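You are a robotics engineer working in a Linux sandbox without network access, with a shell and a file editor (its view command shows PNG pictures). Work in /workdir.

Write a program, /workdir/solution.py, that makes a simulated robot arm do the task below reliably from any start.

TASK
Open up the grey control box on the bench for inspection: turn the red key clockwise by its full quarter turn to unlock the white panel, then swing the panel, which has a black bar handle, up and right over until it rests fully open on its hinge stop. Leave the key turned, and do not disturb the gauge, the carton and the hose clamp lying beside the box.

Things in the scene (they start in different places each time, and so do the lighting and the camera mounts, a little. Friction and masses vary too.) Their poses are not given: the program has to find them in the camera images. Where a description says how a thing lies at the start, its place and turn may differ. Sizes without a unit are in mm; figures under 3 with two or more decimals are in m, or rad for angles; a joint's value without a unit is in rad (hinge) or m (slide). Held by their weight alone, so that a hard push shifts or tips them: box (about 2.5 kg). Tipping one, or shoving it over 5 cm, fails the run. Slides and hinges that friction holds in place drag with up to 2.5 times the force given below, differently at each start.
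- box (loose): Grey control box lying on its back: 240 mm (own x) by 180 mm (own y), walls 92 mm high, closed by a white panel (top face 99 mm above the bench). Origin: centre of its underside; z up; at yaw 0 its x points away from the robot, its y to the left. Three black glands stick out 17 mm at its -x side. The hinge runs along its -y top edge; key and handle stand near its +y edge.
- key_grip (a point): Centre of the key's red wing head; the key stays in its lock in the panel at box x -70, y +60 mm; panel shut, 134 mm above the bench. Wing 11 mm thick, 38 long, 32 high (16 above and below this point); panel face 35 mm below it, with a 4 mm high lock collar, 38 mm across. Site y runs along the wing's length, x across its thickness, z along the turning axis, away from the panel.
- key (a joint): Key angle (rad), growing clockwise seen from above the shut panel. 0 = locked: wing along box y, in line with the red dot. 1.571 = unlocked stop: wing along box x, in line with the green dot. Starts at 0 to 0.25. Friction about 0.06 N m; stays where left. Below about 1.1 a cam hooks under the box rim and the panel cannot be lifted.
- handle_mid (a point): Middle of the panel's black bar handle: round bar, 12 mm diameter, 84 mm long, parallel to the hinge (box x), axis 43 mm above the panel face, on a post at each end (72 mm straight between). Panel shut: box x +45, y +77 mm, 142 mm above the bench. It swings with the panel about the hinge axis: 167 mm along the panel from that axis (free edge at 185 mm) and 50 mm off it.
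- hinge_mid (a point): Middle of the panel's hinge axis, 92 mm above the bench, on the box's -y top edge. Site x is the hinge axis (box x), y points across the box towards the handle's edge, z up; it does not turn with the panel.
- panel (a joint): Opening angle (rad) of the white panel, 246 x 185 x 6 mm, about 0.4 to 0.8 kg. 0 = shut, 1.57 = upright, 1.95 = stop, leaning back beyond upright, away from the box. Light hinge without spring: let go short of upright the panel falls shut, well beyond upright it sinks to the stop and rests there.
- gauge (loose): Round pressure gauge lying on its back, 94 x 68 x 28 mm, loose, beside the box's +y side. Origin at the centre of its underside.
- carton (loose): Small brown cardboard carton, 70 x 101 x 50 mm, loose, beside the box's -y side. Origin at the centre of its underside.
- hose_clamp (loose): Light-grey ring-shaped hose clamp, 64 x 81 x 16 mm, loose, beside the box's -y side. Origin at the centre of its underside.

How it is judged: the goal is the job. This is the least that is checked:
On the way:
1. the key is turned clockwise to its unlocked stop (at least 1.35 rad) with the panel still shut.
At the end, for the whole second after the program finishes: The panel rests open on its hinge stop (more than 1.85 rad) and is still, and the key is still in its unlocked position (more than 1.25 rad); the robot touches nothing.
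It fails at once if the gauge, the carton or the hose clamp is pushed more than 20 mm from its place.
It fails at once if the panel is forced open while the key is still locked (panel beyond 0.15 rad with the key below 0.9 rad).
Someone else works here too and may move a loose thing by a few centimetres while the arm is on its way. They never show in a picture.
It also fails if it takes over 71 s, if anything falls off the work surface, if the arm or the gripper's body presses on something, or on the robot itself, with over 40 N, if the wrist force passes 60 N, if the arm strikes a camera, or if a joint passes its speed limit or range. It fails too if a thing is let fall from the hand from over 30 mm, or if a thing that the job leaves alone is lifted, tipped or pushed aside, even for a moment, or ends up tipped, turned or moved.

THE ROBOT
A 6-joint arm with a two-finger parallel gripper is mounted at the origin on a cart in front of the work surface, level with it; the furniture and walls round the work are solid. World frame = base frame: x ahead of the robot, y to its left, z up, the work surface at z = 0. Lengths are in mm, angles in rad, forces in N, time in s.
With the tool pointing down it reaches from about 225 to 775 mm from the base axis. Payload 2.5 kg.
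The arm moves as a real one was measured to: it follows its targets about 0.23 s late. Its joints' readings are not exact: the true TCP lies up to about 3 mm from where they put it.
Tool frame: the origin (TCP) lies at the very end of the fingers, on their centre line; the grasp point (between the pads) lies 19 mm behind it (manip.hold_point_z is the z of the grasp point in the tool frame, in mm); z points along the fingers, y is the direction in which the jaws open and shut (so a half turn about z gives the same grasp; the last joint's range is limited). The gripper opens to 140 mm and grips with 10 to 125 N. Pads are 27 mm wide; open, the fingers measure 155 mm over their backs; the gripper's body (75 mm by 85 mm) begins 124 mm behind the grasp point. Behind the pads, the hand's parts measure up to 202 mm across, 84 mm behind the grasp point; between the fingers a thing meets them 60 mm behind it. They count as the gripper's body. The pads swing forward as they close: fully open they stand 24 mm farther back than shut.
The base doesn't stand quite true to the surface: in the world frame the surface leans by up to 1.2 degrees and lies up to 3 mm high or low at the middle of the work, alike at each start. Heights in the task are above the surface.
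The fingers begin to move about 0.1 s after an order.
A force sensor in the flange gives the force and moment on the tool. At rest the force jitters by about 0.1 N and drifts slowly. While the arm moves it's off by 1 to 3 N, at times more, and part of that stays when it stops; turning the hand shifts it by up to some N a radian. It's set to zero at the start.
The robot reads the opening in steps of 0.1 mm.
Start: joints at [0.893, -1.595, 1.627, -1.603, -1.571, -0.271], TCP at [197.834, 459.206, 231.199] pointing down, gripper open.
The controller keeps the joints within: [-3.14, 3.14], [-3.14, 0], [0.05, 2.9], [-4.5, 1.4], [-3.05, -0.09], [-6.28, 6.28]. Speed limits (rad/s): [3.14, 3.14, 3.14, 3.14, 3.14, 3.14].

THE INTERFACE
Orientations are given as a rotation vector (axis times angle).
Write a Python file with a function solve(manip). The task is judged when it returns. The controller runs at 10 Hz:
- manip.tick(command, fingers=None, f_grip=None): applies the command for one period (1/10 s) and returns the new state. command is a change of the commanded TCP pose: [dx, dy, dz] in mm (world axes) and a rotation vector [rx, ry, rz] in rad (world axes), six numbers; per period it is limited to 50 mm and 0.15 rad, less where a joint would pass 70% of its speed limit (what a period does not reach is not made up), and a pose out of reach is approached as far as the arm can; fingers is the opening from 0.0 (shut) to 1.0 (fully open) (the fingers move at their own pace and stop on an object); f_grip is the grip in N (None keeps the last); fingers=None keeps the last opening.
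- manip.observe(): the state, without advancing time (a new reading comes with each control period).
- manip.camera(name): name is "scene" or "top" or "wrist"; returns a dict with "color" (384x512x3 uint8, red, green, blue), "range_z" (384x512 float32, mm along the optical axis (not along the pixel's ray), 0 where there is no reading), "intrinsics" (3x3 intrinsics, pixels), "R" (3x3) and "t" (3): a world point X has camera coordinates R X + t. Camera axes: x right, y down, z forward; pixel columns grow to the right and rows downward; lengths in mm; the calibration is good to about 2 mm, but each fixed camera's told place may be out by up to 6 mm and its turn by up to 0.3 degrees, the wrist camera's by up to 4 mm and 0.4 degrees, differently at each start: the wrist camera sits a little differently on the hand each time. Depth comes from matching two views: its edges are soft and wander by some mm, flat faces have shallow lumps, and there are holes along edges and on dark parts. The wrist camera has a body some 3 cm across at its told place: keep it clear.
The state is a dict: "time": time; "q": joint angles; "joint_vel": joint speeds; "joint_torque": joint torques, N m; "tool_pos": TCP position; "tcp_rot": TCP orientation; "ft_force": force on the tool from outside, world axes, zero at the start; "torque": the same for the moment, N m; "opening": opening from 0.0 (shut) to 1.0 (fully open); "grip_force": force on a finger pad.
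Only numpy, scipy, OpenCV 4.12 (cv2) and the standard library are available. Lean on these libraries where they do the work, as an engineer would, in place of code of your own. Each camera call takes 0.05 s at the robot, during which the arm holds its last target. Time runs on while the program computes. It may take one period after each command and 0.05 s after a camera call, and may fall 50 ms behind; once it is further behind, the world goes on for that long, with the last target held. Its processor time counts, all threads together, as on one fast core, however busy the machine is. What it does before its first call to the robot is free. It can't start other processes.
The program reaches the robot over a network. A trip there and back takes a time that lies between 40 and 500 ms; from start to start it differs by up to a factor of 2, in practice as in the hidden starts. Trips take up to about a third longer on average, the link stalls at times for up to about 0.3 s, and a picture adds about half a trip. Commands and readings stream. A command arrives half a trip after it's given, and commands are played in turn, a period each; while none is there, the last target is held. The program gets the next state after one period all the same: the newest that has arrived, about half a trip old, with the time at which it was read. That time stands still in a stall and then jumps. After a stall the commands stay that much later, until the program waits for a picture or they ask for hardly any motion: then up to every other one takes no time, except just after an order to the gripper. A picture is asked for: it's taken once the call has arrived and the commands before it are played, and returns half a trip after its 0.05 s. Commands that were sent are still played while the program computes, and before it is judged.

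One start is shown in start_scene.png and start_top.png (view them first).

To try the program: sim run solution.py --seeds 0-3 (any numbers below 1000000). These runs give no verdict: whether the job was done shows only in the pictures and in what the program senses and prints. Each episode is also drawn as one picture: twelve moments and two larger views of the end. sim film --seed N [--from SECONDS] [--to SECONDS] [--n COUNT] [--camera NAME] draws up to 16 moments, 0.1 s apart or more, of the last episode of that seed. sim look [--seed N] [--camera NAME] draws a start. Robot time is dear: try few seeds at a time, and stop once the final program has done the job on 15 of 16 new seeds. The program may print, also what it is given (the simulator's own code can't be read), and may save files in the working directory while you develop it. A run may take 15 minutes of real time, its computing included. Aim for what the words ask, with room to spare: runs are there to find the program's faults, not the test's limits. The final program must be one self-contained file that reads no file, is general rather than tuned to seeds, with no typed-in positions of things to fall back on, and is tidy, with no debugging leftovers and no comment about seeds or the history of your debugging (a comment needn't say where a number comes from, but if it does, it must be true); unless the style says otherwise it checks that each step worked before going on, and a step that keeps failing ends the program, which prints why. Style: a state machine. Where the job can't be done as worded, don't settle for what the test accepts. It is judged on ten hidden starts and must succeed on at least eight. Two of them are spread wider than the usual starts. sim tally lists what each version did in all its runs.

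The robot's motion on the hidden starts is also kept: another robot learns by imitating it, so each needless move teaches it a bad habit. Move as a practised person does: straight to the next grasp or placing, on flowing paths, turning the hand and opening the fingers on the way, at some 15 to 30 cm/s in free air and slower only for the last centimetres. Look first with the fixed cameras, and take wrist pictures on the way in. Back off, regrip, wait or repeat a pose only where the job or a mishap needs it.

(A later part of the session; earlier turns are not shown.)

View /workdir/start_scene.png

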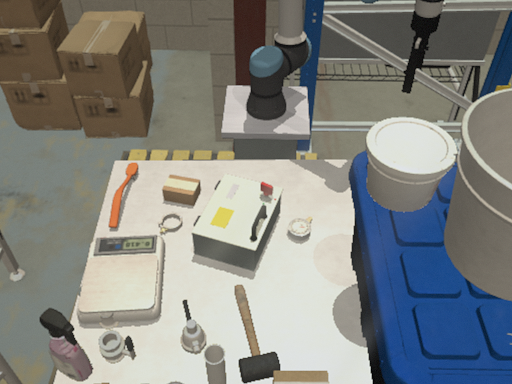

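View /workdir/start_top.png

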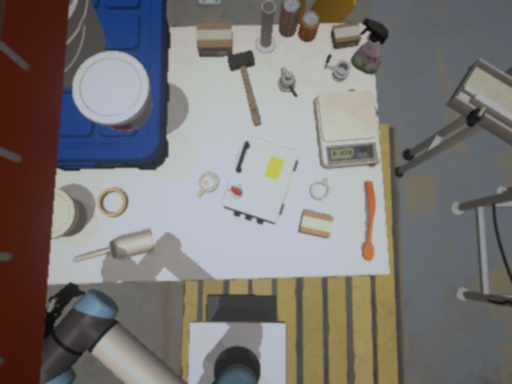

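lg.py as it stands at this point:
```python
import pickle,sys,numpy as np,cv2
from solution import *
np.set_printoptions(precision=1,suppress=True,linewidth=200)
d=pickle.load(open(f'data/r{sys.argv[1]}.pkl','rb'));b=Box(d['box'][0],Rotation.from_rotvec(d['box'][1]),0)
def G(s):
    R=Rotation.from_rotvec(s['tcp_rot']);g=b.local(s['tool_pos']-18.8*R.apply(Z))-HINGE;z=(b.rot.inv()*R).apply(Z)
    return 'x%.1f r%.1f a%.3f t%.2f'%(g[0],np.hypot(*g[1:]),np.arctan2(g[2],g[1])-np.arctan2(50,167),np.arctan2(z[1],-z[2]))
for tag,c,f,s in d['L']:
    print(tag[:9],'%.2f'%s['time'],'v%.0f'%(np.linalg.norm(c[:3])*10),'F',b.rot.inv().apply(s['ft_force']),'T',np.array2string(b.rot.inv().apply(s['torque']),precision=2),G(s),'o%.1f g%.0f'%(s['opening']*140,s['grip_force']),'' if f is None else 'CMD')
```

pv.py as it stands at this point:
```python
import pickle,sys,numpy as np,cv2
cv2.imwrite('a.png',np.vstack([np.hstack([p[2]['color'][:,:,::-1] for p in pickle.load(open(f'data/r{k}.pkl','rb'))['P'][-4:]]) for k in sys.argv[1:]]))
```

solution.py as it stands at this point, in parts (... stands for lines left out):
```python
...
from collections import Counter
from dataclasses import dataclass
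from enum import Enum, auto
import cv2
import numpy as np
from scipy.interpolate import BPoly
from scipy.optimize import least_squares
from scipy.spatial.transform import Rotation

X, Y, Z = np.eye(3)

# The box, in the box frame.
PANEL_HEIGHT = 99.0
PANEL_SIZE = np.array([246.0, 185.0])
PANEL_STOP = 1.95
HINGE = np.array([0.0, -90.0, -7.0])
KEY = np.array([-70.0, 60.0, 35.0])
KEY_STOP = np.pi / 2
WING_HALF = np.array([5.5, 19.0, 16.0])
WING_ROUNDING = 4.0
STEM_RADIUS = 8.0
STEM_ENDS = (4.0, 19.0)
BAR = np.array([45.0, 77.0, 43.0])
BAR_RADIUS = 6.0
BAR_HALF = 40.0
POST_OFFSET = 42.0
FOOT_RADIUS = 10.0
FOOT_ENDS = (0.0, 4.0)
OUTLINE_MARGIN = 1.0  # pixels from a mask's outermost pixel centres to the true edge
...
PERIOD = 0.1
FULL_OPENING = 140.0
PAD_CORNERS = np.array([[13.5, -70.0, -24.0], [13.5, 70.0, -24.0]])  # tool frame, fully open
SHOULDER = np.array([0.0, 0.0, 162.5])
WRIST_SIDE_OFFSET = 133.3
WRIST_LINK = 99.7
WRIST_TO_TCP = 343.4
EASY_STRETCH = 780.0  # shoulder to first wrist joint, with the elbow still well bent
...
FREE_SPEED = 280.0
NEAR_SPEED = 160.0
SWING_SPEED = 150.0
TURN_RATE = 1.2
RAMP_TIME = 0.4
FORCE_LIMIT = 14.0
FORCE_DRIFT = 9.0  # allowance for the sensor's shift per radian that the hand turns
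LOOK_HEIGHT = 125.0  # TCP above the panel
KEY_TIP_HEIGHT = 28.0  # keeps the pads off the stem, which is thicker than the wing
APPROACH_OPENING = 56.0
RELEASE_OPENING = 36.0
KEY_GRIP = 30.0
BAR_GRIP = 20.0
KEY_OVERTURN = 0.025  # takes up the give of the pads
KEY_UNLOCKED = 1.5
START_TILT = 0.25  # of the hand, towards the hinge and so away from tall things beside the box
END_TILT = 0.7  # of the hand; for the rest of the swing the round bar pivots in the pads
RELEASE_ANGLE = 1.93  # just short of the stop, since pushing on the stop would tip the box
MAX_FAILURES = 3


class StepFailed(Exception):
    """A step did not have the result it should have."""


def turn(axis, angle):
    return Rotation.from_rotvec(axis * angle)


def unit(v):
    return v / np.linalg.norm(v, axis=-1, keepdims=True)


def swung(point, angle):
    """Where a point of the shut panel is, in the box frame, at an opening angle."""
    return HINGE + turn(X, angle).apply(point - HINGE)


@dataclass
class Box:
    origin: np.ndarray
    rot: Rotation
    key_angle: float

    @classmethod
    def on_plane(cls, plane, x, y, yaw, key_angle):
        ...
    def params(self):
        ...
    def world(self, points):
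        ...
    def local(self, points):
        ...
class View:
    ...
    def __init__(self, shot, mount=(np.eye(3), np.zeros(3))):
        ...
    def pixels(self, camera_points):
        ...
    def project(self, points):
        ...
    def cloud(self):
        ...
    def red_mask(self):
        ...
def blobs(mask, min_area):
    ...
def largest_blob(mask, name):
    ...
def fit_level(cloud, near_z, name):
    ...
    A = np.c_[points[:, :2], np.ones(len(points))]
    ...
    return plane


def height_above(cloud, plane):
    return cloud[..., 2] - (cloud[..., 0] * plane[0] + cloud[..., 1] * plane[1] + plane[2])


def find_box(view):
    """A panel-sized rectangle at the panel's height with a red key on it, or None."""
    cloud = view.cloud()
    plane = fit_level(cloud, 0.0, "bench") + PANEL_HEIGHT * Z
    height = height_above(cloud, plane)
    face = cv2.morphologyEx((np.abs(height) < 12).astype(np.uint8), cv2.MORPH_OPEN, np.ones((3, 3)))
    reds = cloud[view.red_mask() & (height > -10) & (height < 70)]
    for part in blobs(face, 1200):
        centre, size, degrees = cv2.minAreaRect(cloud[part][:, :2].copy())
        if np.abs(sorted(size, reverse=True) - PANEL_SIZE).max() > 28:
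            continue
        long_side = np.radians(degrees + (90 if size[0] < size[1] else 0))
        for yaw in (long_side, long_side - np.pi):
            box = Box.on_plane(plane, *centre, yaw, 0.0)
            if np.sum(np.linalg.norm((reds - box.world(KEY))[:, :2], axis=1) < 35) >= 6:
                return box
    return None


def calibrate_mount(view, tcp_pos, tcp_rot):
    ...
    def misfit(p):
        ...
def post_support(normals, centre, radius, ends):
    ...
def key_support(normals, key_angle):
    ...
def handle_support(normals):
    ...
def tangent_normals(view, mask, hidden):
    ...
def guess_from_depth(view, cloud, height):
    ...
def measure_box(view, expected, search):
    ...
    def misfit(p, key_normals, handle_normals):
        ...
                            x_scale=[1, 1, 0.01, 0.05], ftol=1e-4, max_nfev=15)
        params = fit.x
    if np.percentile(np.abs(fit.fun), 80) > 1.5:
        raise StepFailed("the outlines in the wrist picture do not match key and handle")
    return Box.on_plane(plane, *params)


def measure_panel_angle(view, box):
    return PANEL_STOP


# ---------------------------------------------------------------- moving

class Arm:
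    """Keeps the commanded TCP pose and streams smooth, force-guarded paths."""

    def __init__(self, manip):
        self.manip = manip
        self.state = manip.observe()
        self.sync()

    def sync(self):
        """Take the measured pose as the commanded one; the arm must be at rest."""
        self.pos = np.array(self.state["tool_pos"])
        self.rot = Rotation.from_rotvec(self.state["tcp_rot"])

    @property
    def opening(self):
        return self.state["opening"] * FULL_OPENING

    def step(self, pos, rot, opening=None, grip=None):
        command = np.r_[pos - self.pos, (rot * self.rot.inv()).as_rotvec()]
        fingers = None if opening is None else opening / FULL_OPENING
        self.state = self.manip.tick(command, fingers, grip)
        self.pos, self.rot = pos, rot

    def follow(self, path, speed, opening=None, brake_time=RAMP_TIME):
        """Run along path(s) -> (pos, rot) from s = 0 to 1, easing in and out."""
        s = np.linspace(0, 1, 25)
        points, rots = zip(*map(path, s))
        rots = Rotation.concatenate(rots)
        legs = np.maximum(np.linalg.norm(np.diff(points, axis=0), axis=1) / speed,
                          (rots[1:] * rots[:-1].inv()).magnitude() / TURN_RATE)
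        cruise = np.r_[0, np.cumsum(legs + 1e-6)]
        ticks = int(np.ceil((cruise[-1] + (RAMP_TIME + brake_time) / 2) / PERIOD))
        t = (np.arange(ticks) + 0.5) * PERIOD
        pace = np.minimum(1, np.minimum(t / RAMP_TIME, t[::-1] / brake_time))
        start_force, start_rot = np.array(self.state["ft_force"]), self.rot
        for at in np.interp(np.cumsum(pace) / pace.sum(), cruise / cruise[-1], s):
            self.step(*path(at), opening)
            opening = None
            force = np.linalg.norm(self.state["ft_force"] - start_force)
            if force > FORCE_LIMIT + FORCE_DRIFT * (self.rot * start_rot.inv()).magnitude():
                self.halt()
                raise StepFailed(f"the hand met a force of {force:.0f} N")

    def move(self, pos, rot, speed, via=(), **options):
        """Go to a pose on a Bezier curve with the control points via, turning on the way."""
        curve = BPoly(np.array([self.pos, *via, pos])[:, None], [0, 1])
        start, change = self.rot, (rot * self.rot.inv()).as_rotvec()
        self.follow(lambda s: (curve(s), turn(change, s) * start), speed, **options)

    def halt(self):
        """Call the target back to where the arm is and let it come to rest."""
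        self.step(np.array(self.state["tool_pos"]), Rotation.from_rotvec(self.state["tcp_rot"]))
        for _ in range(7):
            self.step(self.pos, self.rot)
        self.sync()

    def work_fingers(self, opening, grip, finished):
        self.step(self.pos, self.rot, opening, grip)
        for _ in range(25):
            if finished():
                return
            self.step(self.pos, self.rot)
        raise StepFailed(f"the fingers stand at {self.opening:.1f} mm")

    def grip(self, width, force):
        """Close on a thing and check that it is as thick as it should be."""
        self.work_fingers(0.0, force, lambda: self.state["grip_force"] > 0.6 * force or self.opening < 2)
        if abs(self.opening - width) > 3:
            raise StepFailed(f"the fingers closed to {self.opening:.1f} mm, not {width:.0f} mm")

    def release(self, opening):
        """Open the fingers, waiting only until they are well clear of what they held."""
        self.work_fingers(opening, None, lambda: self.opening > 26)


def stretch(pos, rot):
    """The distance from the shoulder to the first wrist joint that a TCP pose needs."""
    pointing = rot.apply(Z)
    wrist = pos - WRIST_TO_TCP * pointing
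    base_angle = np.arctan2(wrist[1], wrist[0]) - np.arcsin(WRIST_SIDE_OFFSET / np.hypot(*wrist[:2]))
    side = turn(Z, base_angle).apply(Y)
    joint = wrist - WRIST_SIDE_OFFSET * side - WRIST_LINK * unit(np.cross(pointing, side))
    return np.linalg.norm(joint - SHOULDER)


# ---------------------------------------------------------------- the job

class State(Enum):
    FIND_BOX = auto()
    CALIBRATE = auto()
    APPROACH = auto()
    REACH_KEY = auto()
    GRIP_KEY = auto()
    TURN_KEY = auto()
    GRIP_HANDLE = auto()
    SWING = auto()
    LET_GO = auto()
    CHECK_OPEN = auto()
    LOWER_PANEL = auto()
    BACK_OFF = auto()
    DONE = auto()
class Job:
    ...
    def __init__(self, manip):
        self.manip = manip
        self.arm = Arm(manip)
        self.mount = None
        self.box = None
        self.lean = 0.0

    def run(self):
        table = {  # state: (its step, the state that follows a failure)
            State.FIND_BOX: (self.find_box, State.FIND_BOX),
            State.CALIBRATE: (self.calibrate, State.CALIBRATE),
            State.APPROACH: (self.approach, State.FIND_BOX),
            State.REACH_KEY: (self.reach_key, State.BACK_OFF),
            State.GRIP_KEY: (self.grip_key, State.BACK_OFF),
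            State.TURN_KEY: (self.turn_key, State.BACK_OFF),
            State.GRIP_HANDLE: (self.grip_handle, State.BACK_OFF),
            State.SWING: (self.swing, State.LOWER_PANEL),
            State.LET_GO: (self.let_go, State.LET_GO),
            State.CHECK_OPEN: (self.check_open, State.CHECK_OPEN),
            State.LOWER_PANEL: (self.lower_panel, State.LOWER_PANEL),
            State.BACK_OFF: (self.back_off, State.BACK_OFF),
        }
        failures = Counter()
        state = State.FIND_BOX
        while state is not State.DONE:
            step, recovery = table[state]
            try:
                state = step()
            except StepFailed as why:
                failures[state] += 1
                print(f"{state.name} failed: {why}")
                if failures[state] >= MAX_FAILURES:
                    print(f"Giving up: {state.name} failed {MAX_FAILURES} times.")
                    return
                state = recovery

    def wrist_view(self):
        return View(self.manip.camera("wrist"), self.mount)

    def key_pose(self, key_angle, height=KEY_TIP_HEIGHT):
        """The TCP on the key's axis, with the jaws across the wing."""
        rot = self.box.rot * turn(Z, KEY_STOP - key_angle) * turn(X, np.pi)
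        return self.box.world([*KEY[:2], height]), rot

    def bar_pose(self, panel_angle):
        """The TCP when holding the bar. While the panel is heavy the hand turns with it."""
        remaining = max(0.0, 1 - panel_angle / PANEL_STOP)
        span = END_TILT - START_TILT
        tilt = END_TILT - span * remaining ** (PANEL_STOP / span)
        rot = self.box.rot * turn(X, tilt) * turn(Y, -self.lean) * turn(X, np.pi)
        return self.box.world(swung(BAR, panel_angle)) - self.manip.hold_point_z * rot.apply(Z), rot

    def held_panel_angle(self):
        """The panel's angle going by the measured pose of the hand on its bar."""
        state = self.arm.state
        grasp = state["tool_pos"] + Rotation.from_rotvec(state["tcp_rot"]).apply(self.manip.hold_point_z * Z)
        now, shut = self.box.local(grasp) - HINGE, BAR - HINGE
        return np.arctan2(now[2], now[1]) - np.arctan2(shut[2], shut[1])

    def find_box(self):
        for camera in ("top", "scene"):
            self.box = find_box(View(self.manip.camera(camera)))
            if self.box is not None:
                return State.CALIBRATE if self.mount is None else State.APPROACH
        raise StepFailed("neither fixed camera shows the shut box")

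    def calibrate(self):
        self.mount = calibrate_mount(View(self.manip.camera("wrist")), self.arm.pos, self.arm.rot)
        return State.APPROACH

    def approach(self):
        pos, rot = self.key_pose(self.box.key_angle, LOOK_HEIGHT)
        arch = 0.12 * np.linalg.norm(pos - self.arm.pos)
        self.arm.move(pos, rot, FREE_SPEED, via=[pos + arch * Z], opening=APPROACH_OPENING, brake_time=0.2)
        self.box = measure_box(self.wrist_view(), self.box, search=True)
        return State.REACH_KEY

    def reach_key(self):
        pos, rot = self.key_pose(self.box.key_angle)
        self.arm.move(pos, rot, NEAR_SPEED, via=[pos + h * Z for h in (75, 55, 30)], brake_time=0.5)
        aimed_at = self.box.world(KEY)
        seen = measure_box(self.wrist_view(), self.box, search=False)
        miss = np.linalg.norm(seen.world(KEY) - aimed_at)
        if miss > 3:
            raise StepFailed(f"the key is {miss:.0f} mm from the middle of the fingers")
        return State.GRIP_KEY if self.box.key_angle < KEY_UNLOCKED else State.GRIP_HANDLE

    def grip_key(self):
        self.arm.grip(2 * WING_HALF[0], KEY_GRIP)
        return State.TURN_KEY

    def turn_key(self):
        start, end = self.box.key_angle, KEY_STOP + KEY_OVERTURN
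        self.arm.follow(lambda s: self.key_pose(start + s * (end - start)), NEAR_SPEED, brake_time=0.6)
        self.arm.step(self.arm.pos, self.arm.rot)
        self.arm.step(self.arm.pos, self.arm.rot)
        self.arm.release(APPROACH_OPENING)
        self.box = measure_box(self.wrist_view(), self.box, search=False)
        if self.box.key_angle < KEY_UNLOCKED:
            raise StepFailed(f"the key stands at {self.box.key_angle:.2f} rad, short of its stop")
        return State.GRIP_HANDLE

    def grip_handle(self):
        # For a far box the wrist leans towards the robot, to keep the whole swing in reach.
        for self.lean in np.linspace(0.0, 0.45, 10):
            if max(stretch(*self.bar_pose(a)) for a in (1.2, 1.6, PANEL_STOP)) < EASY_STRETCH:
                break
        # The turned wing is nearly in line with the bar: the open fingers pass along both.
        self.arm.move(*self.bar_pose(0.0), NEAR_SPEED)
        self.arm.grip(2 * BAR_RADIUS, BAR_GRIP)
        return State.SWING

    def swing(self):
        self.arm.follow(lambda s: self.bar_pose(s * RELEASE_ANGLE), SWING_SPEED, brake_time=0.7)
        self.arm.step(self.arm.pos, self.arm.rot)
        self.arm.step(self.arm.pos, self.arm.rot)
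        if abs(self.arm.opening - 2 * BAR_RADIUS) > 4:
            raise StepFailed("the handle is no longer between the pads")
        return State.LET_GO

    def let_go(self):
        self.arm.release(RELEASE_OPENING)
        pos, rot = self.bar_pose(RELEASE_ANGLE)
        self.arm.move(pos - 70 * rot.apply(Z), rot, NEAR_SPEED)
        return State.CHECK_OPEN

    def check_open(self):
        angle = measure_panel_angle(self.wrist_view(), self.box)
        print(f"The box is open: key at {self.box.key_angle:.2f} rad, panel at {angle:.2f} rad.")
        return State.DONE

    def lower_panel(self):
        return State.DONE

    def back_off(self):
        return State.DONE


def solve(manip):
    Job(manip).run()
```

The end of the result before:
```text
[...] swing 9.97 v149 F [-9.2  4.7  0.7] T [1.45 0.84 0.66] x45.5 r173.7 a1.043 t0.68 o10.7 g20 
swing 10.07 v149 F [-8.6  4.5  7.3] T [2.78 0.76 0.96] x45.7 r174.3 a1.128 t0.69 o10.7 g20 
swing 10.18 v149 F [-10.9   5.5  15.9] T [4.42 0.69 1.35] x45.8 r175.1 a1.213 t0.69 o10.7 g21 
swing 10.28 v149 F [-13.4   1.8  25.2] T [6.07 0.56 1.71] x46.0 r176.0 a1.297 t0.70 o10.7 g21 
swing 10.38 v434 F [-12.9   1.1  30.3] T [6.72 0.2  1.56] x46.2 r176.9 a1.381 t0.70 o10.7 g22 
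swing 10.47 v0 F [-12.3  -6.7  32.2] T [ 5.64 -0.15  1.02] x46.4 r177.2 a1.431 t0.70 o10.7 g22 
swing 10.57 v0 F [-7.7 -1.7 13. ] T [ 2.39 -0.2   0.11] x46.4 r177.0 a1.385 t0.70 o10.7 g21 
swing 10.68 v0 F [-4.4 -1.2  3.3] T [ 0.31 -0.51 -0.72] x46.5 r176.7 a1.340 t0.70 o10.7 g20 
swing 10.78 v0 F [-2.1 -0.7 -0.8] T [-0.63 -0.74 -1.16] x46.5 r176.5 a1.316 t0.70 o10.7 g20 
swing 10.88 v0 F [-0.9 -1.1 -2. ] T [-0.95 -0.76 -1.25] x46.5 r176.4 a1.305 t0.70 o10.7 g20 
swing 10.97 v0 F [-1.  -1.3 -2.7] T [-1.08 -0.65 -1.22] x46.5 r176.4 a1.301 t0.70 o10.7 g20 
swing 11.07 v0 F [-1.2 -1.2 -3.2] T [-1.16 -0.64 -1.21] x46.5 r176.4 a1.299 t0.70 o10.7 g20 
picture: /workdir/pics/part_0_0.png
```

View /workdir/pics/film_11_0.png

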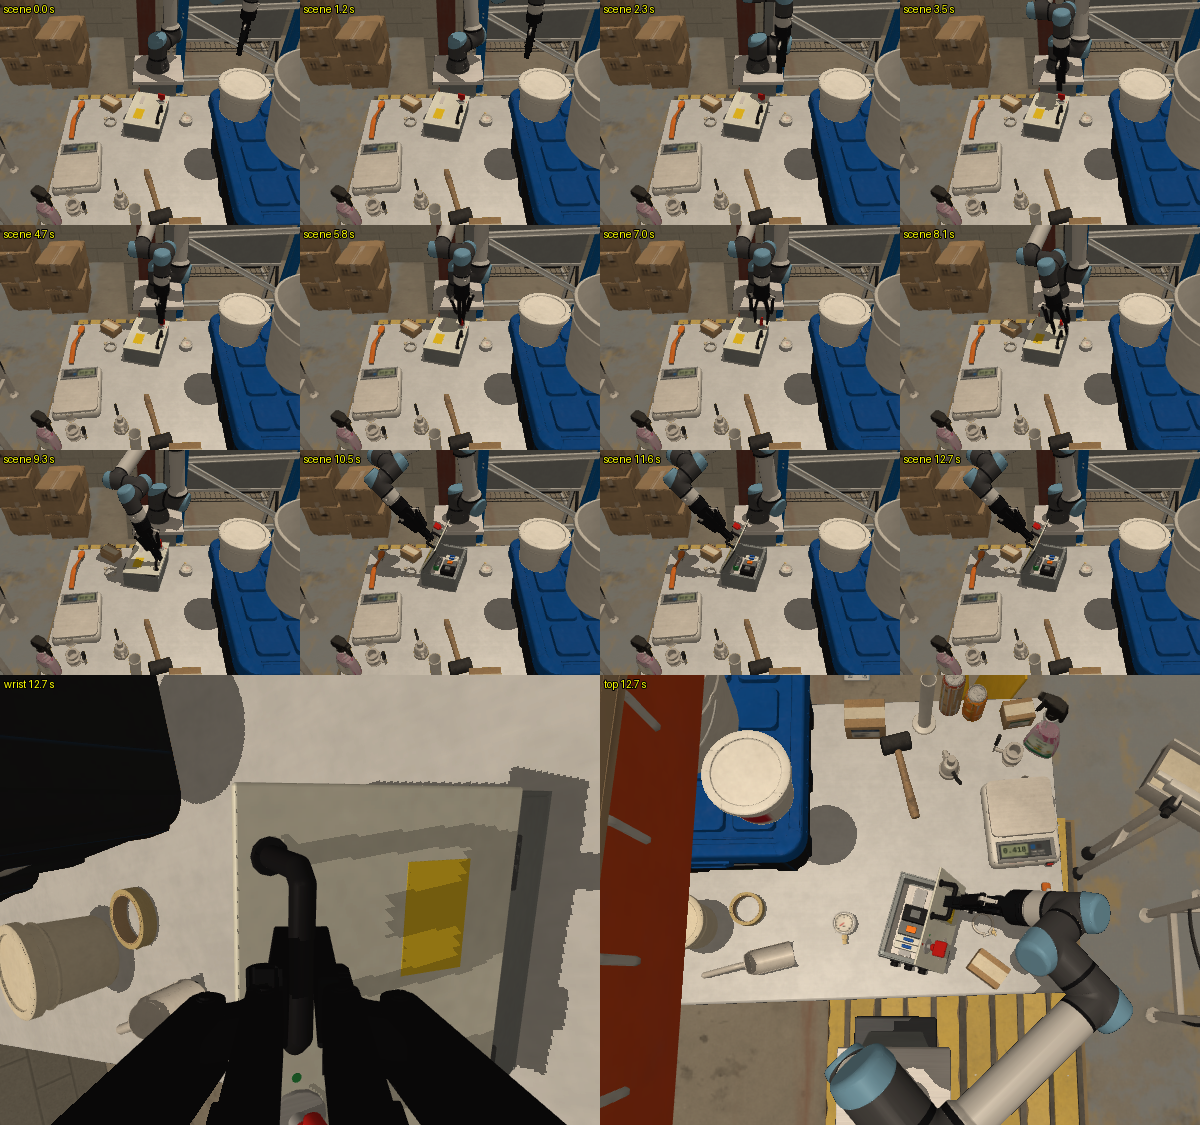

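```bash
cd /workdir; python3 - <<'E'
import re
s=open('solution.py').read()
def rep(a,b):
    global s
    assert s.count(a)==1,a
    s=s.replace(a,b)
def between(a,b,new):
    global s
    i=s.index(a);j=s.index(b,i);s=s[:i]+new+s[j:]
between("START_TILT =","\n\nclass StepFailed",'''MAX_FAILURES = 3

# The swing. The round bar pivots between the pads; kept pinched, it would roll along one
# pad and wedge against the hinge. So once the outer finger can hook it, the grip is eased
# and the hand draws back faster than the bar rolls. Tables: (panel angles, values).
SWING_END = 1.935  # the panel runs ahead by the slack and settles on its stop unpushed
HAND_TILT = ((0.0, PANEL_STOP), (0.25, 0.45))  # towards the hinge side
BAR_SLACK = ((0.45, 0.9), (0.0, 5.0))
BAR_DEPTH = ((0.45, 1.4), (26.0, 15.5))  # from the fingertips
ARC_WIDENING = ((0.0, 0.25), (0.0, 1.0))  # the lagging arm cuts inside the commanded arc
PANEL_OPEN = 1.88
''')
between("def measure_panel_angle","\n\n# ------",'''def measure_panel_angle(view, box):
    """The opening angle at which most depth points lie on the panel or on its bar."""
    points = view.cloud()[::2, ::2].reshape(-1, 3)
    points = box.local(points[np.isfinite(points[:, 2])]) - HINGE
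    radius = np.hypot(points[:, 1], points[:, 2])
    points = points[(np.abs(points[:, 0]) < 105) & (radius > 120) & (radius < 190) & (points[:, 2] > 0)]
    angles = np.arange(0.0, 2.2, 0.01)
    votes = []
    for angle in angles:
        _, y, z = (HINGE + turn(X, -angle).apply(points)).T
        off = np.minimum(np.abs(z + PANEL_THICKNESS / 2), np.hypot(y - BAR[1], z - BAR[2]))
        votes.append(np.maximum(0, 1 - (off / 9) ** 2).sum())
    if max(votes) < 40:
        raise StepFailed("the panel is not in the wrist picture")
    return angles[np.argmax(votes)]
''')
rep("PANEL_STOP = 1.95\n","PANEL_THICKNESS = 6.0\nPANEL_STOP = 1.95\n")
between("def swung(","@dataclass","")
between("class Arm:","def stretch",'''class Arm:
    """Keeps the commanded TCP pose and streams smooth, force-guarded paths."""

    def __init__(self, manip):
        self.manip = manip
        self.state = manip.observe()
        self.pos, self.rot = self.measured_pose()
        self.tare()

    def measured_pose(self):
        return np.array(self.state["tool_pos"]), Rotation.from_rotvec(self.state["tcp_rot"])

    def tare(self):
        """Count forces from the present reading; the hand must be free."""
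        self.tare_force, self.tare_rot = np.array(self.state["ft_force"]), self.measured_pose()[1]

    @property
    def force(self):
        return self.state["ft_force"] - self.tare_force

    @property
    def opening(self):
        return self.state["opening"] * FULL_OPENING

    def step(self, pos, rot, opening=None, grip=None):
        """One period towards a pose, asking for less than the controller's limits."""
        shift, twist = capped(pos - self.pos, 35.0), capped((rot * self.rot.inv()).as_rotvec(), 0.14)
        fingers = None if opening is None else opening / FULL_OPENING
        self.state = self.manip.tick(np.r_[shift, twist], fingers, grip)
        self.pos, self.rot = self.pos + shift, Rotation.from_rotvec(twist) * self.rot

    def follow(self, path, speed, brake_time=RAMP_TIME, force_limit=FORCE_LIMIT):
        """Run along path(s) -> (pos, rot, opening or None) from s = 0 to 1, easing in and out."""
        s = np.linspace(0, 1, 25)
        points, rots, _ = zip(*map(path, s))
        rots = Rotation.concatenate(rots)
        legs = np.maximum(np.linalg.norm(np.diff(points, axis=0), axis=1) / speed,
                          (rots[1:] * rots[:-1].inv()).magnitude() / TURN_RATE)
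        cruise = np.r_[0, np.cumsum(legs + 1e-6)]
        ticks = int(np.ceil((cruise[-1] + (RAMP_TIME + brake_time) / 2) / PERIOD))
        t = (np.arange(ticks) + 0.5) * PERIOD
        pace = np.minimum(1, np.minimum(t / RAMP_TIME, t[::-1] / brake_time))
        for at in np.interp(np.cumsum(pace) / pace.sum(), cruise / cruise[-1], s):
            self.step(*path(at))
            force = np.linalg.norm(self.force)
            if force > force_limit + FORCE_DRIFT * (self.rot * self.tare_rot.inv()).magnitude():
                self.halt()
                raise StepFailed(f"the hand met a force of {force:.0f} N")

    def move(self, pos, rot, speed, via=(), opening=None, **options):
        """Go to a pose on a Bezier curve with the control points via, turning on the way."""
        curve = BPoly(np.array([self.pos, *via, pos])[:, None], [0, 1])
        start, change = self.rot, (rot * self.rot.inv()).as_rotvec()
        self.follow(lambda s: (curve(s), turn(change, s) * start, opening), speed, **options)

    def halt(self):
        """Call the target back to where the force was met, giving way to it a little."""
        pos, rot = self.measured_pose()
        pos = pos + unit(self.force)
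        for _ in range(8):
            self.step(pos, rot)

    def wait_until(self, condition, complaint):
        for _ in range(20):
            if condition():
                return
            self.step(self.pos, self.rot)
        raise StepFailed(complaint)

    def catch_up(self):
        """Let the arm come so near its target that it is there before the fingers act."""
        def near():
            pos, rot = self.measured_pose()
            return np.linalg.norm(pos - self.pos) < 5 and (rot * self.rot.inv()).magnitude() < 0.05

        self.wait_until(near, "the arm does not reach its target")

    def grip(self, width, force):
        """Close on a thing and check that it is as thick as it should be."""
        self.tare()
        self.step(self.pos, self.rot, 0.0, force)
        self.wait_until(lambda: self.state["grip_force"] > 0.6 * force and self.opening < width + 3,
                        "the fingers do not close firmly")
        if self.opening < width - 4:
            raise StepFailed("the fingers closed on nothing")

    def release(self, opening):
        """Open the fingers, waiting only until they have left what they held."""
        self.step(self.pos, self.rot, opening)
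        self.wait_until(lambda: self.opening > 16, "the fingers do not open")


''')
rep("@dataclass\n",'''def capped(v, length):
    return v * length / max(length, np.linalg.norm(v))


@dataclass
''')
between("    def bar_pose","    def find_box",'''    def bar_pose(self, panel_angle):
        """The TCP when the bar lies against the outer finger's pad."""
        tilt, slack, depth, widening = (np.interp(panel_angle, *table) for table in
                                        (HAND_TILT, BAR_SLACK, BAR_DEPTH, ARC_WIDENING))
        spoke = turn(X, panel_angle).apply(BAR - HINGE)
        bar = self.box.world(HINGE + spoke + widening * unit(spoke))
        rot = self.box.rot * turn(X, tilt) * turn(Y, -self.lean) * turn(X, np.pi)
        return bar + rot.apply([0.0, slack / 2, depth]), rot

''')
between("    def approach","def solve",'''    def approach(self):
        pos, rot = self.key_pose(self.box.key_angle, LOOK_HEIGHT)
        arch = 0.12 * np.linalg.norm(pos - self.arm.pos)
        self.arm.move(pos, rot, FREE_SPEED, via=[pos + arch * Z], opening=APPROACH_OPENING, brake_time=0.2)
        self.box = measure_box(self.wrist_view(), self.box, search=True)
        return State.REACH_KEY

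    def reach_key(self):
        pos, rot = self.key_pose(self.box.key_angle)
        self.arm.tare()
        self.arm.move(pos, rot, NEAR_SPEED, via=[pos + h * Z for h in (75, 55, 30)], brake_time=0.5)
        seen = measure_box(self.wrist_view(), self.box, search=False)
        miss = np.linalg.norm(seen.world(KEY) - self.box.world(KEY))
        if miss > 3:
            raise StepFailed(f"the key is {miss:.0f} mm from the middle of the fingers")
        return State.GRIP_KEY if self.box.key_angle < KEY_UNLOCKED else State.GRIP_HANDLE

    def grip_key(self):
        self.arm.grip(2 * WING_HALF[0], KEY_GRIP)
        return State.TURN_KEY

    def turn_key(self):
        start, end = self.box.key_angle, KEY_STOP + KEY_OVERTURN
        self.arm.follow(lambda s: (*self.key_pose(start + s * (end - start)), None), NEAR_SPEED, brake_time=0.6)
        self.arm.catch_up()
        self.arm.release(APPROACH_OPENING)
        self.box.key_angle = KEY_STOP
        self.box = measure_box(self.wrist_view(), self.box, search=False)
        if self.box.key_angle < KEY_UNLOCKED:
            raise StepFailed(f"the key stands at {self.box.key_angle:.2f} rad, short of its stop")
        return State.GRIP_HANDLE

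    def grip_handle(self):
        # For a far box the wrist leans towards the robot, to keep the whole swing in reach.
        for lean in np.linspace(0.0, 0.45, 10):
            self.lean = lean
            if max(stretch(*self.bar_pose(a)) for a in (1.2, 1.6, SWING_END)) < EASY_STRETCH:
                break
        # The turned wing is nearly in line with the bar: the open fingers pass along both.
        self.arm.tare()
        self.arm.move(*self.bar_pose(0.0), NEAR_SPEED, brake_time=0.5)
        self.arm.catch_up()
        self.arm.grip(2 * BAR_RADIUS, BAR_GRIP)
        self.pinch, self.panel_angle = self.arm.opening, 0.0
        return State.SWING

    def swing(self):
        def path(s):
            angle = self.panel_angle + s * (SWING_END - self.panel_angle)
            slack = np.interp(angle, *BAR_SLACK)
            return (*self.bar_pose(angle), self.pinch + slack if slack > 0 else None)

        self.arm.follow(path, SWING_SPEED, brake_time=0.8)
        self.arm.catch_up()
        return State.WITHDRAW

    def withdraw(self):
        pos, rot = self.bar_pose(SWING_END)
        self.arm.move(pos - 65 * rot.apply(Z), rot, NEAR_SPEED, opening=RELEASE_OPENING)
        return State.CHECK_OPEN

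    def check_open(self):
        self.panel_angle = measure_panel_angle(self.wrist_view(), self.box)
        if self.panel_angle < 0.1:
            raise StepFailed("the panel is shut", State.APPROACH)
        if self.panel_angle < PANEL_OPEN:
            raise StepFailed(f"the panel stands at {self.panel_angle:.2f} rad, short of its stop")
        print(f"The box is open: key at {self.box.key_angle:.2f} rad, panel at {self.panel_angle:.2f} rad.")
        return State.DONE

    def give_way(self):
        """After a jam in the swing: yield to the force, and shift the rest of the arc to match."""
        for _ in range(25):
            if np.linalg.norm(self.arm.force) < FORCE_LIMIT / 2:
                self.panel_angle = min(np.linspace(0.0, SWING_END, 200),
                                       key=lambda a: np.linalg.norm(self.bar_pose(a)[0] - self.arm.pos))
                self.box.origin += self.arm.pos - self.bar_pose(self.panel_angle)[0]
                return State.SWING
            self.arm.step(self.arm.pos + capped(0.02 * self.arm.force, 0.5), self.arm.rot)
        raise StepFailed("the force on the handle does not ease")

    def back_off(self):
        """Leave the shut panel straight upwards, for a fresh look."""
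        self.arm.release(APPROACH_OPENING)
        above = self.box.world([*self.box.local(self.arm.pos)[:2], LOOK_HEIGHT])
        self.arm.move(above, self.arm.rot, NEAR_SPEED, force_limit=2 * FORCE_LIMIT)
        self.arm.tare()
        return State.APPROACH


''')
rep('''    """A step did not have the result it should have."""
''','''    """A step did not have the result it should have; it may name the state to go on from."""

    def __init__(self, reason, recovery=None):
        super().__init__(reason)
        self.recovery = recovery
''')
rep("state = recovery","state = why.recovery or recovery")
rep("        self.lean = 0.0\n","        self.lean = 0.0\n        self.pinch = None\n        self.panel_angle = 0.0\n")
s=s.replace("LOWER_PANEL","GIVE_WAY").replace("lower_panel","give_way").replace("LET_GO","WITHDRAW").replace("let_go","withdraw")
open('solution.py','w').write(s)
E
cat solution.py wrap.py > dev.py; sim run dev.py --seeds 0-1; python3 lg.py 58443 | tail -52; python3 lg.py 14521 | tail -48; python3 pv.py 58443 14521
```

View /workdir/a.png

```text
seed 0: ran (14.47 s)
  peaks (forces smoothed over 0.04 s; joint_speed as a share of its limit): {'wrist_N': 6.83, 'joint_speed': 0.35}
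  printed:
    find_box 0.15 (array([503.243, -61.582, 109.87 ]), array([-0.235,  0.   ])) 140.0 0.0
    calibrate 0.3417 (array([503.243, -61.582, 109.87 ]), array([-0.235,  0.   ])) 140.0 0.0
    approach 2.7417 (array([499.192, -58.687, 102.25 ]), array([-0.238,  0.14 ])) 56.0 0.0
    reach_key 4.1333 (array([499.192, -58.687, 102.25 ]), array([-0.238,  0.14 ])) 56.0 0.0
    grip_key 4.5333 (array([499.192, -58.687, 102.25 ]), array([-0.238,  0.14 ])) 9.5 0.0
    turn_key 7.0333 (array([499.758, -58.505, 102.429]), array([-0.242,  1.572])) 31.9 0.0
    grip_handle 8.9333 (array([499.758, -58.505, 102.429]), array([-0.242,  1.572])) 10.9 0.0
    swing 12.0333 (array([499.758, -58.505, 102.429]), array([-0.242,  1.572])) 15.9 0.0
    withdraw 12.9333 (array([499.758, -58.505, 102.429]), array([-0.242,  1.572])) 36.0 0.0
    The box is open: key at 1.57 rad, panel at 1.98 rad.
    check_open 13.125 (array([499.758, -58.505, 102.429]), array([-0.242,  1.572])) 36.0 0.0
    log 58443
seed 1: ran (13.84 s)
  peaks (forces smoothed over 0.04 s; joint_speed as a share of its limit): {'wrist_N': 9.62, 'joint_speed': 0.36}
  printed:
    find_box 0.1083 (array([648.877,  52.375, 102.582]), array([0.199, 0.   ])) 140.0 0.0
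    calibrate 0.25 (array([648.877,  52.375, 102.582]), array([0.199, 0.   ])) 140.0 0.0
    approach 2.5917 (array([654.272,  46.874, 102.053]), array([0.206, 0.114])) 56.0 0.0
    reach_key 3.8333 (array([654.272,  46.874, 102.053]), array([0.206, 0.114])) 56.0 0.0
    grip_key 4.2333 (array([654.272,  46.874, 102.053]), array([0.206, 0.114])) 9.5 0.0
    turn_key 6.575 (array([654.519,  47.145, 101.647]), array([0.203, 1.571])) 17.5 0.0
    grip_handle 8.475 (array([654.519,  47.145, 101.647]), array([0.203, 1.571])) 10.9 0.15000000000000002
    swing 11.475 (array([654.519,  47.145, 101.647]), array([0.203, 1.571])) 15.9 0.15000000000000002
    withdraw 12.375 (array([654.519,  47.145, 101.647]), array([0.203, 1.571])) 36.0 0.15000000000000002
    The box is open: key at 1.57 rad, panel at 1.97 rad.
    check_open 12.5167 (array([654.519,  47.145, 101.647]), array([0.203, 1.571])) 36.0 0.15000000000000002
    log 14521
seed 0 drawn, picture: /workdir/pics/film_13_0.png
seed 1 drawn, picture: /workdir/pics/film_13_1.png
2 run
grip_hand 7.83 v142 F [ 8.8 -6.   0.2] T [-0.36 -0.27 -0.12] x-27.1 r165.0 a0.016 t0.09 o56.0 g0 
grip_hand 7.93 v111 F [ 8.1 -4.9  0.9] T [-0.43 -0.28 -0.14] x-12.5 r167.0 a0.004 t0.12 o56.0 g0 
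grip_hand 8.03 v79 F [ 9.2 -7.5 -0.6] T [-0.5  -0.32 -0.15] x1.9 r168.8 a-0.008 t0.15 o56.0 g0 
grip_hand 8.13 v47 F [ 8.6 -7.6 -0.1] T [-0.56 -0.31 -0.15] x15.1 r170.5 a-0.018 t0.18 o56.0 g0 
grip_hand 8.23 v16 F [ 8.8 -7.2  1. ] T [-0.62 -0.32 -0.17] x26.0 r171.8 a-0.027 t0.21 o56.0 g0 
grip_hand 8.33 v0 F [ 9.8 -8.5  1.1] T [-0.64 -0.32 -0.18] x34.2 r172.8 a-0.033 t0.23 o56.0 g0 
grip_hand 8.43 v0 F [ 8.6 -7.7  0.3] T [-0.65 -0.31 -0.18] x39.6 r173.5 a-0.038 t0.24 o56.0 g0 
grip_hand 8.53 v0 F [ 9.1 -6.2 -0.3] T [-0.65 -0.3  -0.18] x42.5 r173.8 a-0.039 t0.24 o56.0 g0 
grip_hand 8.63 v0 F [ 9.1 -7.4 -0.5] T [-0.67 -0.26 -0.17] x43.9 r174.0 a-0.041 t0.25 o56.0 g0 CMD
grip_hand 8.73 v0 F [ 9.1 -6.7  0.3] T [-0.65 -0.26 -0.17] x44.5 r174.1 a-0.041 t0.25 o56.0 g0 
grip_hand 8.83 v0 F [ 8.7 -6.7 -0. ] T [-0.65 -0.26 -0.17] x44.8 r174.2 a-0.041 t0.25 o33.6 g0 
grip_hand 8.93 v0 F [ 7.7 -4.4  4.2] T [-0.05 -0.02 -0.1 ] x45.0 r174.4 a-0.041 t0.25 o10.9 g21 
swing 9.03 v19 F [ 7.8 -5.5  2.4] T [-0.08  0.04 -0.09] x45.0 r174.4 a-0.041 t0.25 o10.9 g20 
swing 9.13 v56 F [ 8.3 -5.1  0.7] T [-0.09 -0.15 -0.13] x45.0 r174.5 a-0.040 t0.25 o10.9 g20 
swing 9.23 v94 F [10.1 -4.  -3.4] T [-0.04 -0.75 -0.29] x44.9 r174.4 a-0.038 t0.25 o10.9 g20 
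swing 9.33 v131 F [11.2 -3.4 -4.1] T [ 0.05 -0.83 -0.32] x44.9 r174.4 a-0.023 t0.25 o10.9 g20 
swing 9.43 v150 F [10.1 -2.6 -4. ] T [ 0.3  -0.76 -0.29] x44.9 r174.2 a0.007 t0.26 o10.9 g20 
swing 9.53 v150 F [10.1 -2.8 -4.7] T [ 0.27 -0.44 -0.23] x44.9 r173.9 a0.056 t0.26 o10.9 g20 
swing 9.63 v148 F [10.  -3.5 -3.9] T [ 0.18 -0.17 -0.17] x45.0 r173.3 a0.122 t0.27 o10.9 g20 
swing 9.73 v151 F [ 8.8 -3.3 -4.2] T [ 0.15 -0.11 -0.18] x45.2 r172.7 a0.200 t0.28 o10.9 g20 CMD
swing 9.83 v150 F [ 8.6 -2.4 -2.8] T [ 0.21 -0.1  -0.21] x45.3 r172.1 a0.282 t0.28 o10.9 g19 CMD
swing 9.93 v150 F [ 7.  -2.5 -2.4] T [ 0.23 -0.03 -0.17] x45.4 r171.5 a0.368 t0.29 o11.7 g5 CMD
swing 10.03 v150 F [ 8.3 -0.4 -2.4] T [ 0.3  -0.13 -0.17] x45.6 r171.1 a0.455 t0.30 o12.5 g2 CMD
swing 10.13 v150 F [ 9.5 -1.7 -2.1] T [ 0.38 -0.16 -0.2 ] x45.6 r170.8 a0.542 t0.31 o13.4 g2 CMD
swing 10.23 v150 F [ 6.6 -1.7  0.7] T [ 0.47 -0.06 -0.16] x45.6 r170.7 a0.630 t0.32 o14.3 g2 CMD
swing 10.33 v149 F [ 8.3 -2.2  0.8] T [ 0.7   0.18 -0.08] x45.6 r170.6 a0.718 t0.33 o15.1 g2 CMD
swing 10.43 v150 F [ 6.9 -1.5  2.6] T [0.8  0.55 0.05] x45.5 r170.8 a0.805 t0.33 o15.9 g2 CMD
swing 10.53 v150 F [ 6.9 -2.9  4. ] T [0.75 0.62 0.08] x45.5 r171.2 a0.894 t0.34 o15.9 g2 CMD
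swing 10.63 v150 F [ 6.9 -4.1  4.4] T [0.8  0.95 0.22] x45.5 r171.9 a0.981 t0.35 o15.9 g2 CMD
swing 10.73 v150 F [ 6.6 -4.3  3.8] T [0.44 0.75 0.16] x45.5 r172.7 a1.069 t0.36 o15.9 g2 CMD
swing 10.83 v150 F [ 6.4 -5.1  1.7] T [0.01 0.46 0.06] x45.5 r173.5 a1.156 t0.37 o15.9 g1 CMD
swing 10.93 v149 F [ 8.  -6.   0.1] T [-0.36  0.24 -0.02] x45.6 r174.4 a1.243 t0.38 o15.9 g1 CMD
swing 11.03 v150 F [ 8.4 -6.2  1.4] T [-0.48  0.12 -0.06] x45.6 r175.3 a1.329 t0.38 o15.9 g1 CMD
swing 11.13 v140 F [ 7.8 -6.5  2.2] T [-0.52 -0.   -0.11] x45.6 r176.1 a1.414 t0.39 o15.9 g1 CMD
swing 11.23 v122 F [ 7.9 -5.2  1.7] T [-0.69 -0.16 -0.19] x45.7 r176.7 a1.499 t0.40 o15.9 g0 CMD
swing 11.33 v103 F [ 7.8 -7.2  0.6] T [-0.87 -0.2  -0.21] x45.7 r177.1 a1.582 t0.41 o15.9 g0 CMD
swing 11.43 v84 F [ 9.6 -7.4 -1.1] T [-0.96 -0.24 -0.22] x45.6 r177.4 a1.660 t0.42 o15.9 g0 CMD
swing 11.53 v66 F [ 9.  -7.1  0.3] T [-0.92 -0.23 -0.22] x45.5 r177.7 a1.730 t0.43 o15.9 g0 CMD
swing 11.63 v47 F [ 8.9 -8.1  1.2] T [-1.22 -0.2  -0.21] x45.5 r178.0 a1.790 t0.43 o15.9 g0 CMD
swing 11.73 v28 F [10.4 -8.1 -0. ] T [-1.27 -0.21 -0.23] x45.4 r178.3 a1.840 t0.44 o15.9 g0 CMD
swing 11.83 v9 F [ 8.7 -7.9 -1. ] T [-1.33 -0.2  -0.22] x45.3 r178.5 a1.879 t0.44 o15.9 g0 CMD
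swing 11.93 v0 F [10.4 -7.5 -0.6] T [-1.34 -0.21 -0.23] x45.3 r178.7 a1.909 t0.44 o15.9 g1 
swing 12.03 v0 F [ 9.1 -8.1 -1.5] T [-1.39 -0.21 -0.23] x45.2 r178.8 a1.927 t0.45 o15.9 g1 
withdraw 12.13 v16 F [ 9.1 -7.3 -1.1] T [-1.36 -0.2  -0.23] x45.2 r178.9 a1.937 t0.45 o15.9 g1 CMD
withdraw 12.23 v49 F [ 9.  -6.9 -0.9] T [-1.36 -0.21 -0.23] x45.2 r179.0 a1.942 t0.45 o15.9 g1 CMD
withdraw 12.33 v81 F [ 8.8 -5.9  0.9] T [-0.96 -0.22 -0.21] x45.2 r179.6 a1.942 t0.45 o35.3 g0 CMD
withdraw 12.43 v114 F [ 8.6 -6.1  0.3] T [-0.98 -0.23 -0.22] x45.2 r181.9 a1.941 t0.45 o36.0 g0 CMD
withdraw 12.53 v130 F [ 8.7 -4.9  0.4] T [-0.98 -0.23 -0.23] x45.2 r186.5 a1.936 t0.45 o36.0 g0 CMD
withdraw 12.63 v114 F [ 8.  -6.2  0.7] T [-0.99 -0.21 -0.22] x45.3 r193.8 a1.928 t0.45 o36.0 g0 CMD
withdraw 12.73 v81 F [ 8.6 -7.2  0.8] T [-0.98 -0.22 -0.22] x45.4 r203.8 a1.918 t0.45 o36.0 g0 CMD
withdraw 12.83 v49 F [ 8.3 -7.   1.3] T [-0.99 -0.24 -0.23] x45.5 r214.6 a1.909 t0.45 o36.0 g0 CMD
withdraw 12.93 v16 F [ 9.3 -7.2  0.6] T [-0.98 -0.23 -0.23] x45.5 r224.5 a1.901 t0.45 o36.0 g0 CMD
grip_hand 7.67 v72 F [-5.9 -1.8 -1.2] T [-0.3   0.22 -0.04] x12.9 r169.9 a-0.016 t0.18 o56.0 g0 
grip_hand 7.78 v43 F [-6.1 -0.9 -0.4] T [-0.35  0.24 -0.03] x23.9 r171.2 a-0.024 t0.20 o56.0 g0 
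grip_hand 7.88 v14 F [-5.7  0.  -1.9] T [-0.39  0.27 -0.04] x32.6 r172.3 a-0.031 t0.22 o56.0 g0 
grip_hand 7.97 v0 F [-5.1 -0.4 -1. ] T [-0.42  0.27 -0.04] x38.8 r173.1 a-0.036 t0.23 o56.0 g0 
grip_hand 8.07 v0 F [-6.5  0.6 -1.2] T [-0.43  0.29 -0.02] x42.6 r173.6 a-0.039 t0.24 o56.0 g0 
grip_hand 8.18 v0 F [-5.8 -0.2 -1.3] T [-0.43  0.31 -0.03] x44.5 r173.9 a-0.040 t0.25 o56.0 g0 CMD
grip_hand 8.28 v0 F [-6.5 -0.  -1.7] T [-0.43  0.33 -0.03] x45.4 r174.1 a-0.040 t0.25 o48.1 g0 
grip_hand 8.38 v0 F [-6.4 -0.4 -1.3] T [-0.43  0.33 -0.03] x45.8 r174.1 a-0.041 t0.25 o23.2 g0 
grip_hand 8.47 v0 F [-8.1 -0.8 -0.3] T [-0.46  0.85  0.06] x45.9 r174.1 a-0.040 t0.25 o10.9 g20 
swing 8.57 v19 F [-9.  -0.9  0.1] T [-0.46  1.03  0.1 ] x45.9 r174.1 a-0.041 t0.25 o10.9 g20 
swing 8.68 v56 F [-7.1 -0.1 -3.8] T [-0.55  0.64 -0.01] x45.9 r174.1 a-0.040 t0.25 o10.9 g20 
swing 8.78 v94 F [-5.3  0.4 -6.1] T [-0.58  0.3  -0.1 ] x45.8 r174.1 a-0.034 t0.25 o10.9 g20 
swing 8.88 v131 F [-5.7  0.3 -6.3] T [-0.49  0.34 -0.09] x45.8 r174.0 a-0.014 t0.25 o10.9 g20 
swing 8.97 v150 F [-6.6  0.8 -7.9] T [-0.33  0.55  0.  ] x45.8 r173.8 a0.024 t0.26 o10.9 g20 
swing 9.07 v150 F [-8.   1.7 -6.9] T [0.02 1.04 0.17] x45.8 r173.4 a0.080 t0.26 o10.9 g20 
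swing 9.18 v148 F [-6.9  1.9 -6.8] T [-0.04  1.04  0.16] x46.0 r172.9 a0.152 t0.27 o10.9 g20 
swing 9.28 v151 F [-7.5  3.4 -6.2] T [0.17 1.01 0.17] x46.2 r172.2 a0.232 t0.28 o10.9 g20 CMD
swing 9.38 v150 F [-8.6  1.5 -5.1] T [0.13 0.95 0.17] x46.3 r171.7 a0.316 t0.29 o11.7 g6 CMD
swing 9.47 v150 F [-6.8  3.4 -3.9] T [0.4  0.52 0.15] x46.5 r171.3 a0.404 t0.30 o12.4 g1 CMD
swing 9.57 v150 F [-5.4  5.1 -1.7] T [0.47 0.44 0.15] x46.5 r171.0 a0.491 t0.30 o13.4 g2 CMD
swing 9.68 v150 F [-5.4  3.4 -3.3] T [0.58 0.46 0.17] x46.5 r170.7 a0.579 t0.31 o14.3 g2 CMD
swing 9.78 v150 F [-7.3  2.9 -1.3] T [0.56 0.47 0.16] x46.4 r170.6 a0.667 t0.32 o15.1 g2 CMD
swing 9.88 v149 F [-7.  3. -1.] T [0.59 0.67 0.24] x46.2 r170.7 a0.754 t0.33 o15.9 g2 CMD
swing 9.97 v150 F [-9.1  4.2 -0.4] T [0.95 1.04 0.44] x46.0 r171.1 a0.842 t0.34 o15.9 g2 CMD
swing 10.07 v150 F [-8.1  3.   0.7] T [0.79 1.22 0.5 ] x45.9 r171.6 a0.930 t0.35 o15.9 g2 CMD
swing 10.18 v150 F [-8.6  3.4  0.6] T [0.53 1.23 0.48] x45.7 r172.3 a1.018 t0.35 o15.9 g2 CMD
swing 10.28 v150 F [-8.1 -0.1 -0.4] T [0.12 0.98 0.32] x45.6 r173.1 a1.105 t0.36 o15.9 g1 CMD
swing 10.38 v150 F [-6.6  0.7 -2.1] T [-0.19  0.71  0.18] x45.5 r173.9 a1.192 t0.37 o15.9 g1 CMD
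swing 10.47 v149 F [-5.4  0.3 -3. ] T [-0.34  0.51  0.09] x45.4 r174.9 a1.279 t0.38 o15.9 g0 CMD
swing 10.57 v150 F [-6.3  0.7 -3.5] T [-0.4   0.55  0.09] x45.3 r175.8 a1.364 t0.39 o15.9 g0 CMD
swing 10.68 v140 F [-7.5 -0.5 -1.7] T [-0.42  0.49  0.07] x45.3 r176.5 a1.450 t0.40 o15.9 g0 CMD
swing 10.78 v122 F [-6.9  1.3 -1.6] T [-0.57  0.36  0.  ] x45.3 r176.9 a1.534 t0.41 o15.9 g0 CMD
swing 10.88 v103 F [-6.3 -0.5 -2.2] T [-0.72  0.36 -0.03] x45.2 r177.3 a1.616 t0.41 o15.9 g0 CMD
swing 10.97 v84 F [-5.3 -0.9 -1.5] T [-0.77  0.35 -0.02] x45.1 r177.6 a1.690 t0.42 o15.9 g0 CMD
swing 11.07 v66 F [-6.8 -0.3 -2.1] T [-1.06  0.39 -0.07] x45.0 r177.9 a1.756 t0.43 o15.9 g1 CMD
swing 11.18 v47 F [-6.5 -1.3 -3.1] T [-1.06  0.42 -0.05] x44.9 r178.1 a1.812 t0.43 o15.9 g0 CMD
swing 11.28 v28 F [-5.7 -0.7 -3.9] T [-1.08  0.43 -0.06] x44.8 r178.4 a1.858 t0.44 o15.9 g0 CMD
swing 11.38 v9 F [-5.1 -1.  -3.7] T [-1.12  0.43 -0.05] x44.8 r178.5 a1.894 t0.44 o15.9 g0 CMD
swing 11.47 v0 F [-5.5 -2.  -4.8] T [-1.16  0.43 -0.07] x44.7 r178.7 a1.918 t0.45 o15.9 g1 
withdraw 11.57 v16 F [-5.9 -1.3 -4.5] T [-1.16  0.44 -0.07] x44.7 r178.8 a1.933 t0.45 o15.9 g1 CMD
withdraw 11.68 v49 F [-6.  -1.  -3.5] T [-0.79  0.36 -0.03] x44.7 r179.0 a1.940 t0.45 o23.8 g0 CMD
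withdraw 11.78 v81 F [-5.9 -0.3 -3.8] T [-0.78  0.38 -0.03] x44.5 r180.2 a1.941 t0.45 o36.0 g0 CMD
withdraw 11.88 v114 F [-6.4 -0.6 -3.1] T [-0.79  0.37 -0.03] x44.1 r183.3 a1.939 t0.45 o36.0 g0 CMD
withdraw 11.97 v130 F [-5.8 -2.  -3. ] T [-0.79  0.37 -0.02] x43.3 r189.1 a1.933 t0.45 o36.0 g0 CMD
withdraw 12.07 v114 F [-4.7 -0.1 -4.6] T [-0.79  0.36 -0.03] x42.1 r197.6 a1.925 t0.45 o36.0 g0 CMD
withdraw 12.18 v81 F [-6.2  0.  -3.3] T [-0.79  0.37 -0.03] x40.7 r208.0 a1.915 t0.45 o36.0 g0 CMD
withdraw 12.28 v49 F [-5.8 -0.1 -3.3] T [-0.78  0.37 -0.03] x39.2 r218.8 a1.907 t0.45 o36.0 g0 CMD
withdraw 12.38 v16 F [-6.4 -1.2 -3.3] T [-0.79  0.37 -0.03] x37.8 r227.9 a1.899 t0.45 o36.0 g0 CMD
```

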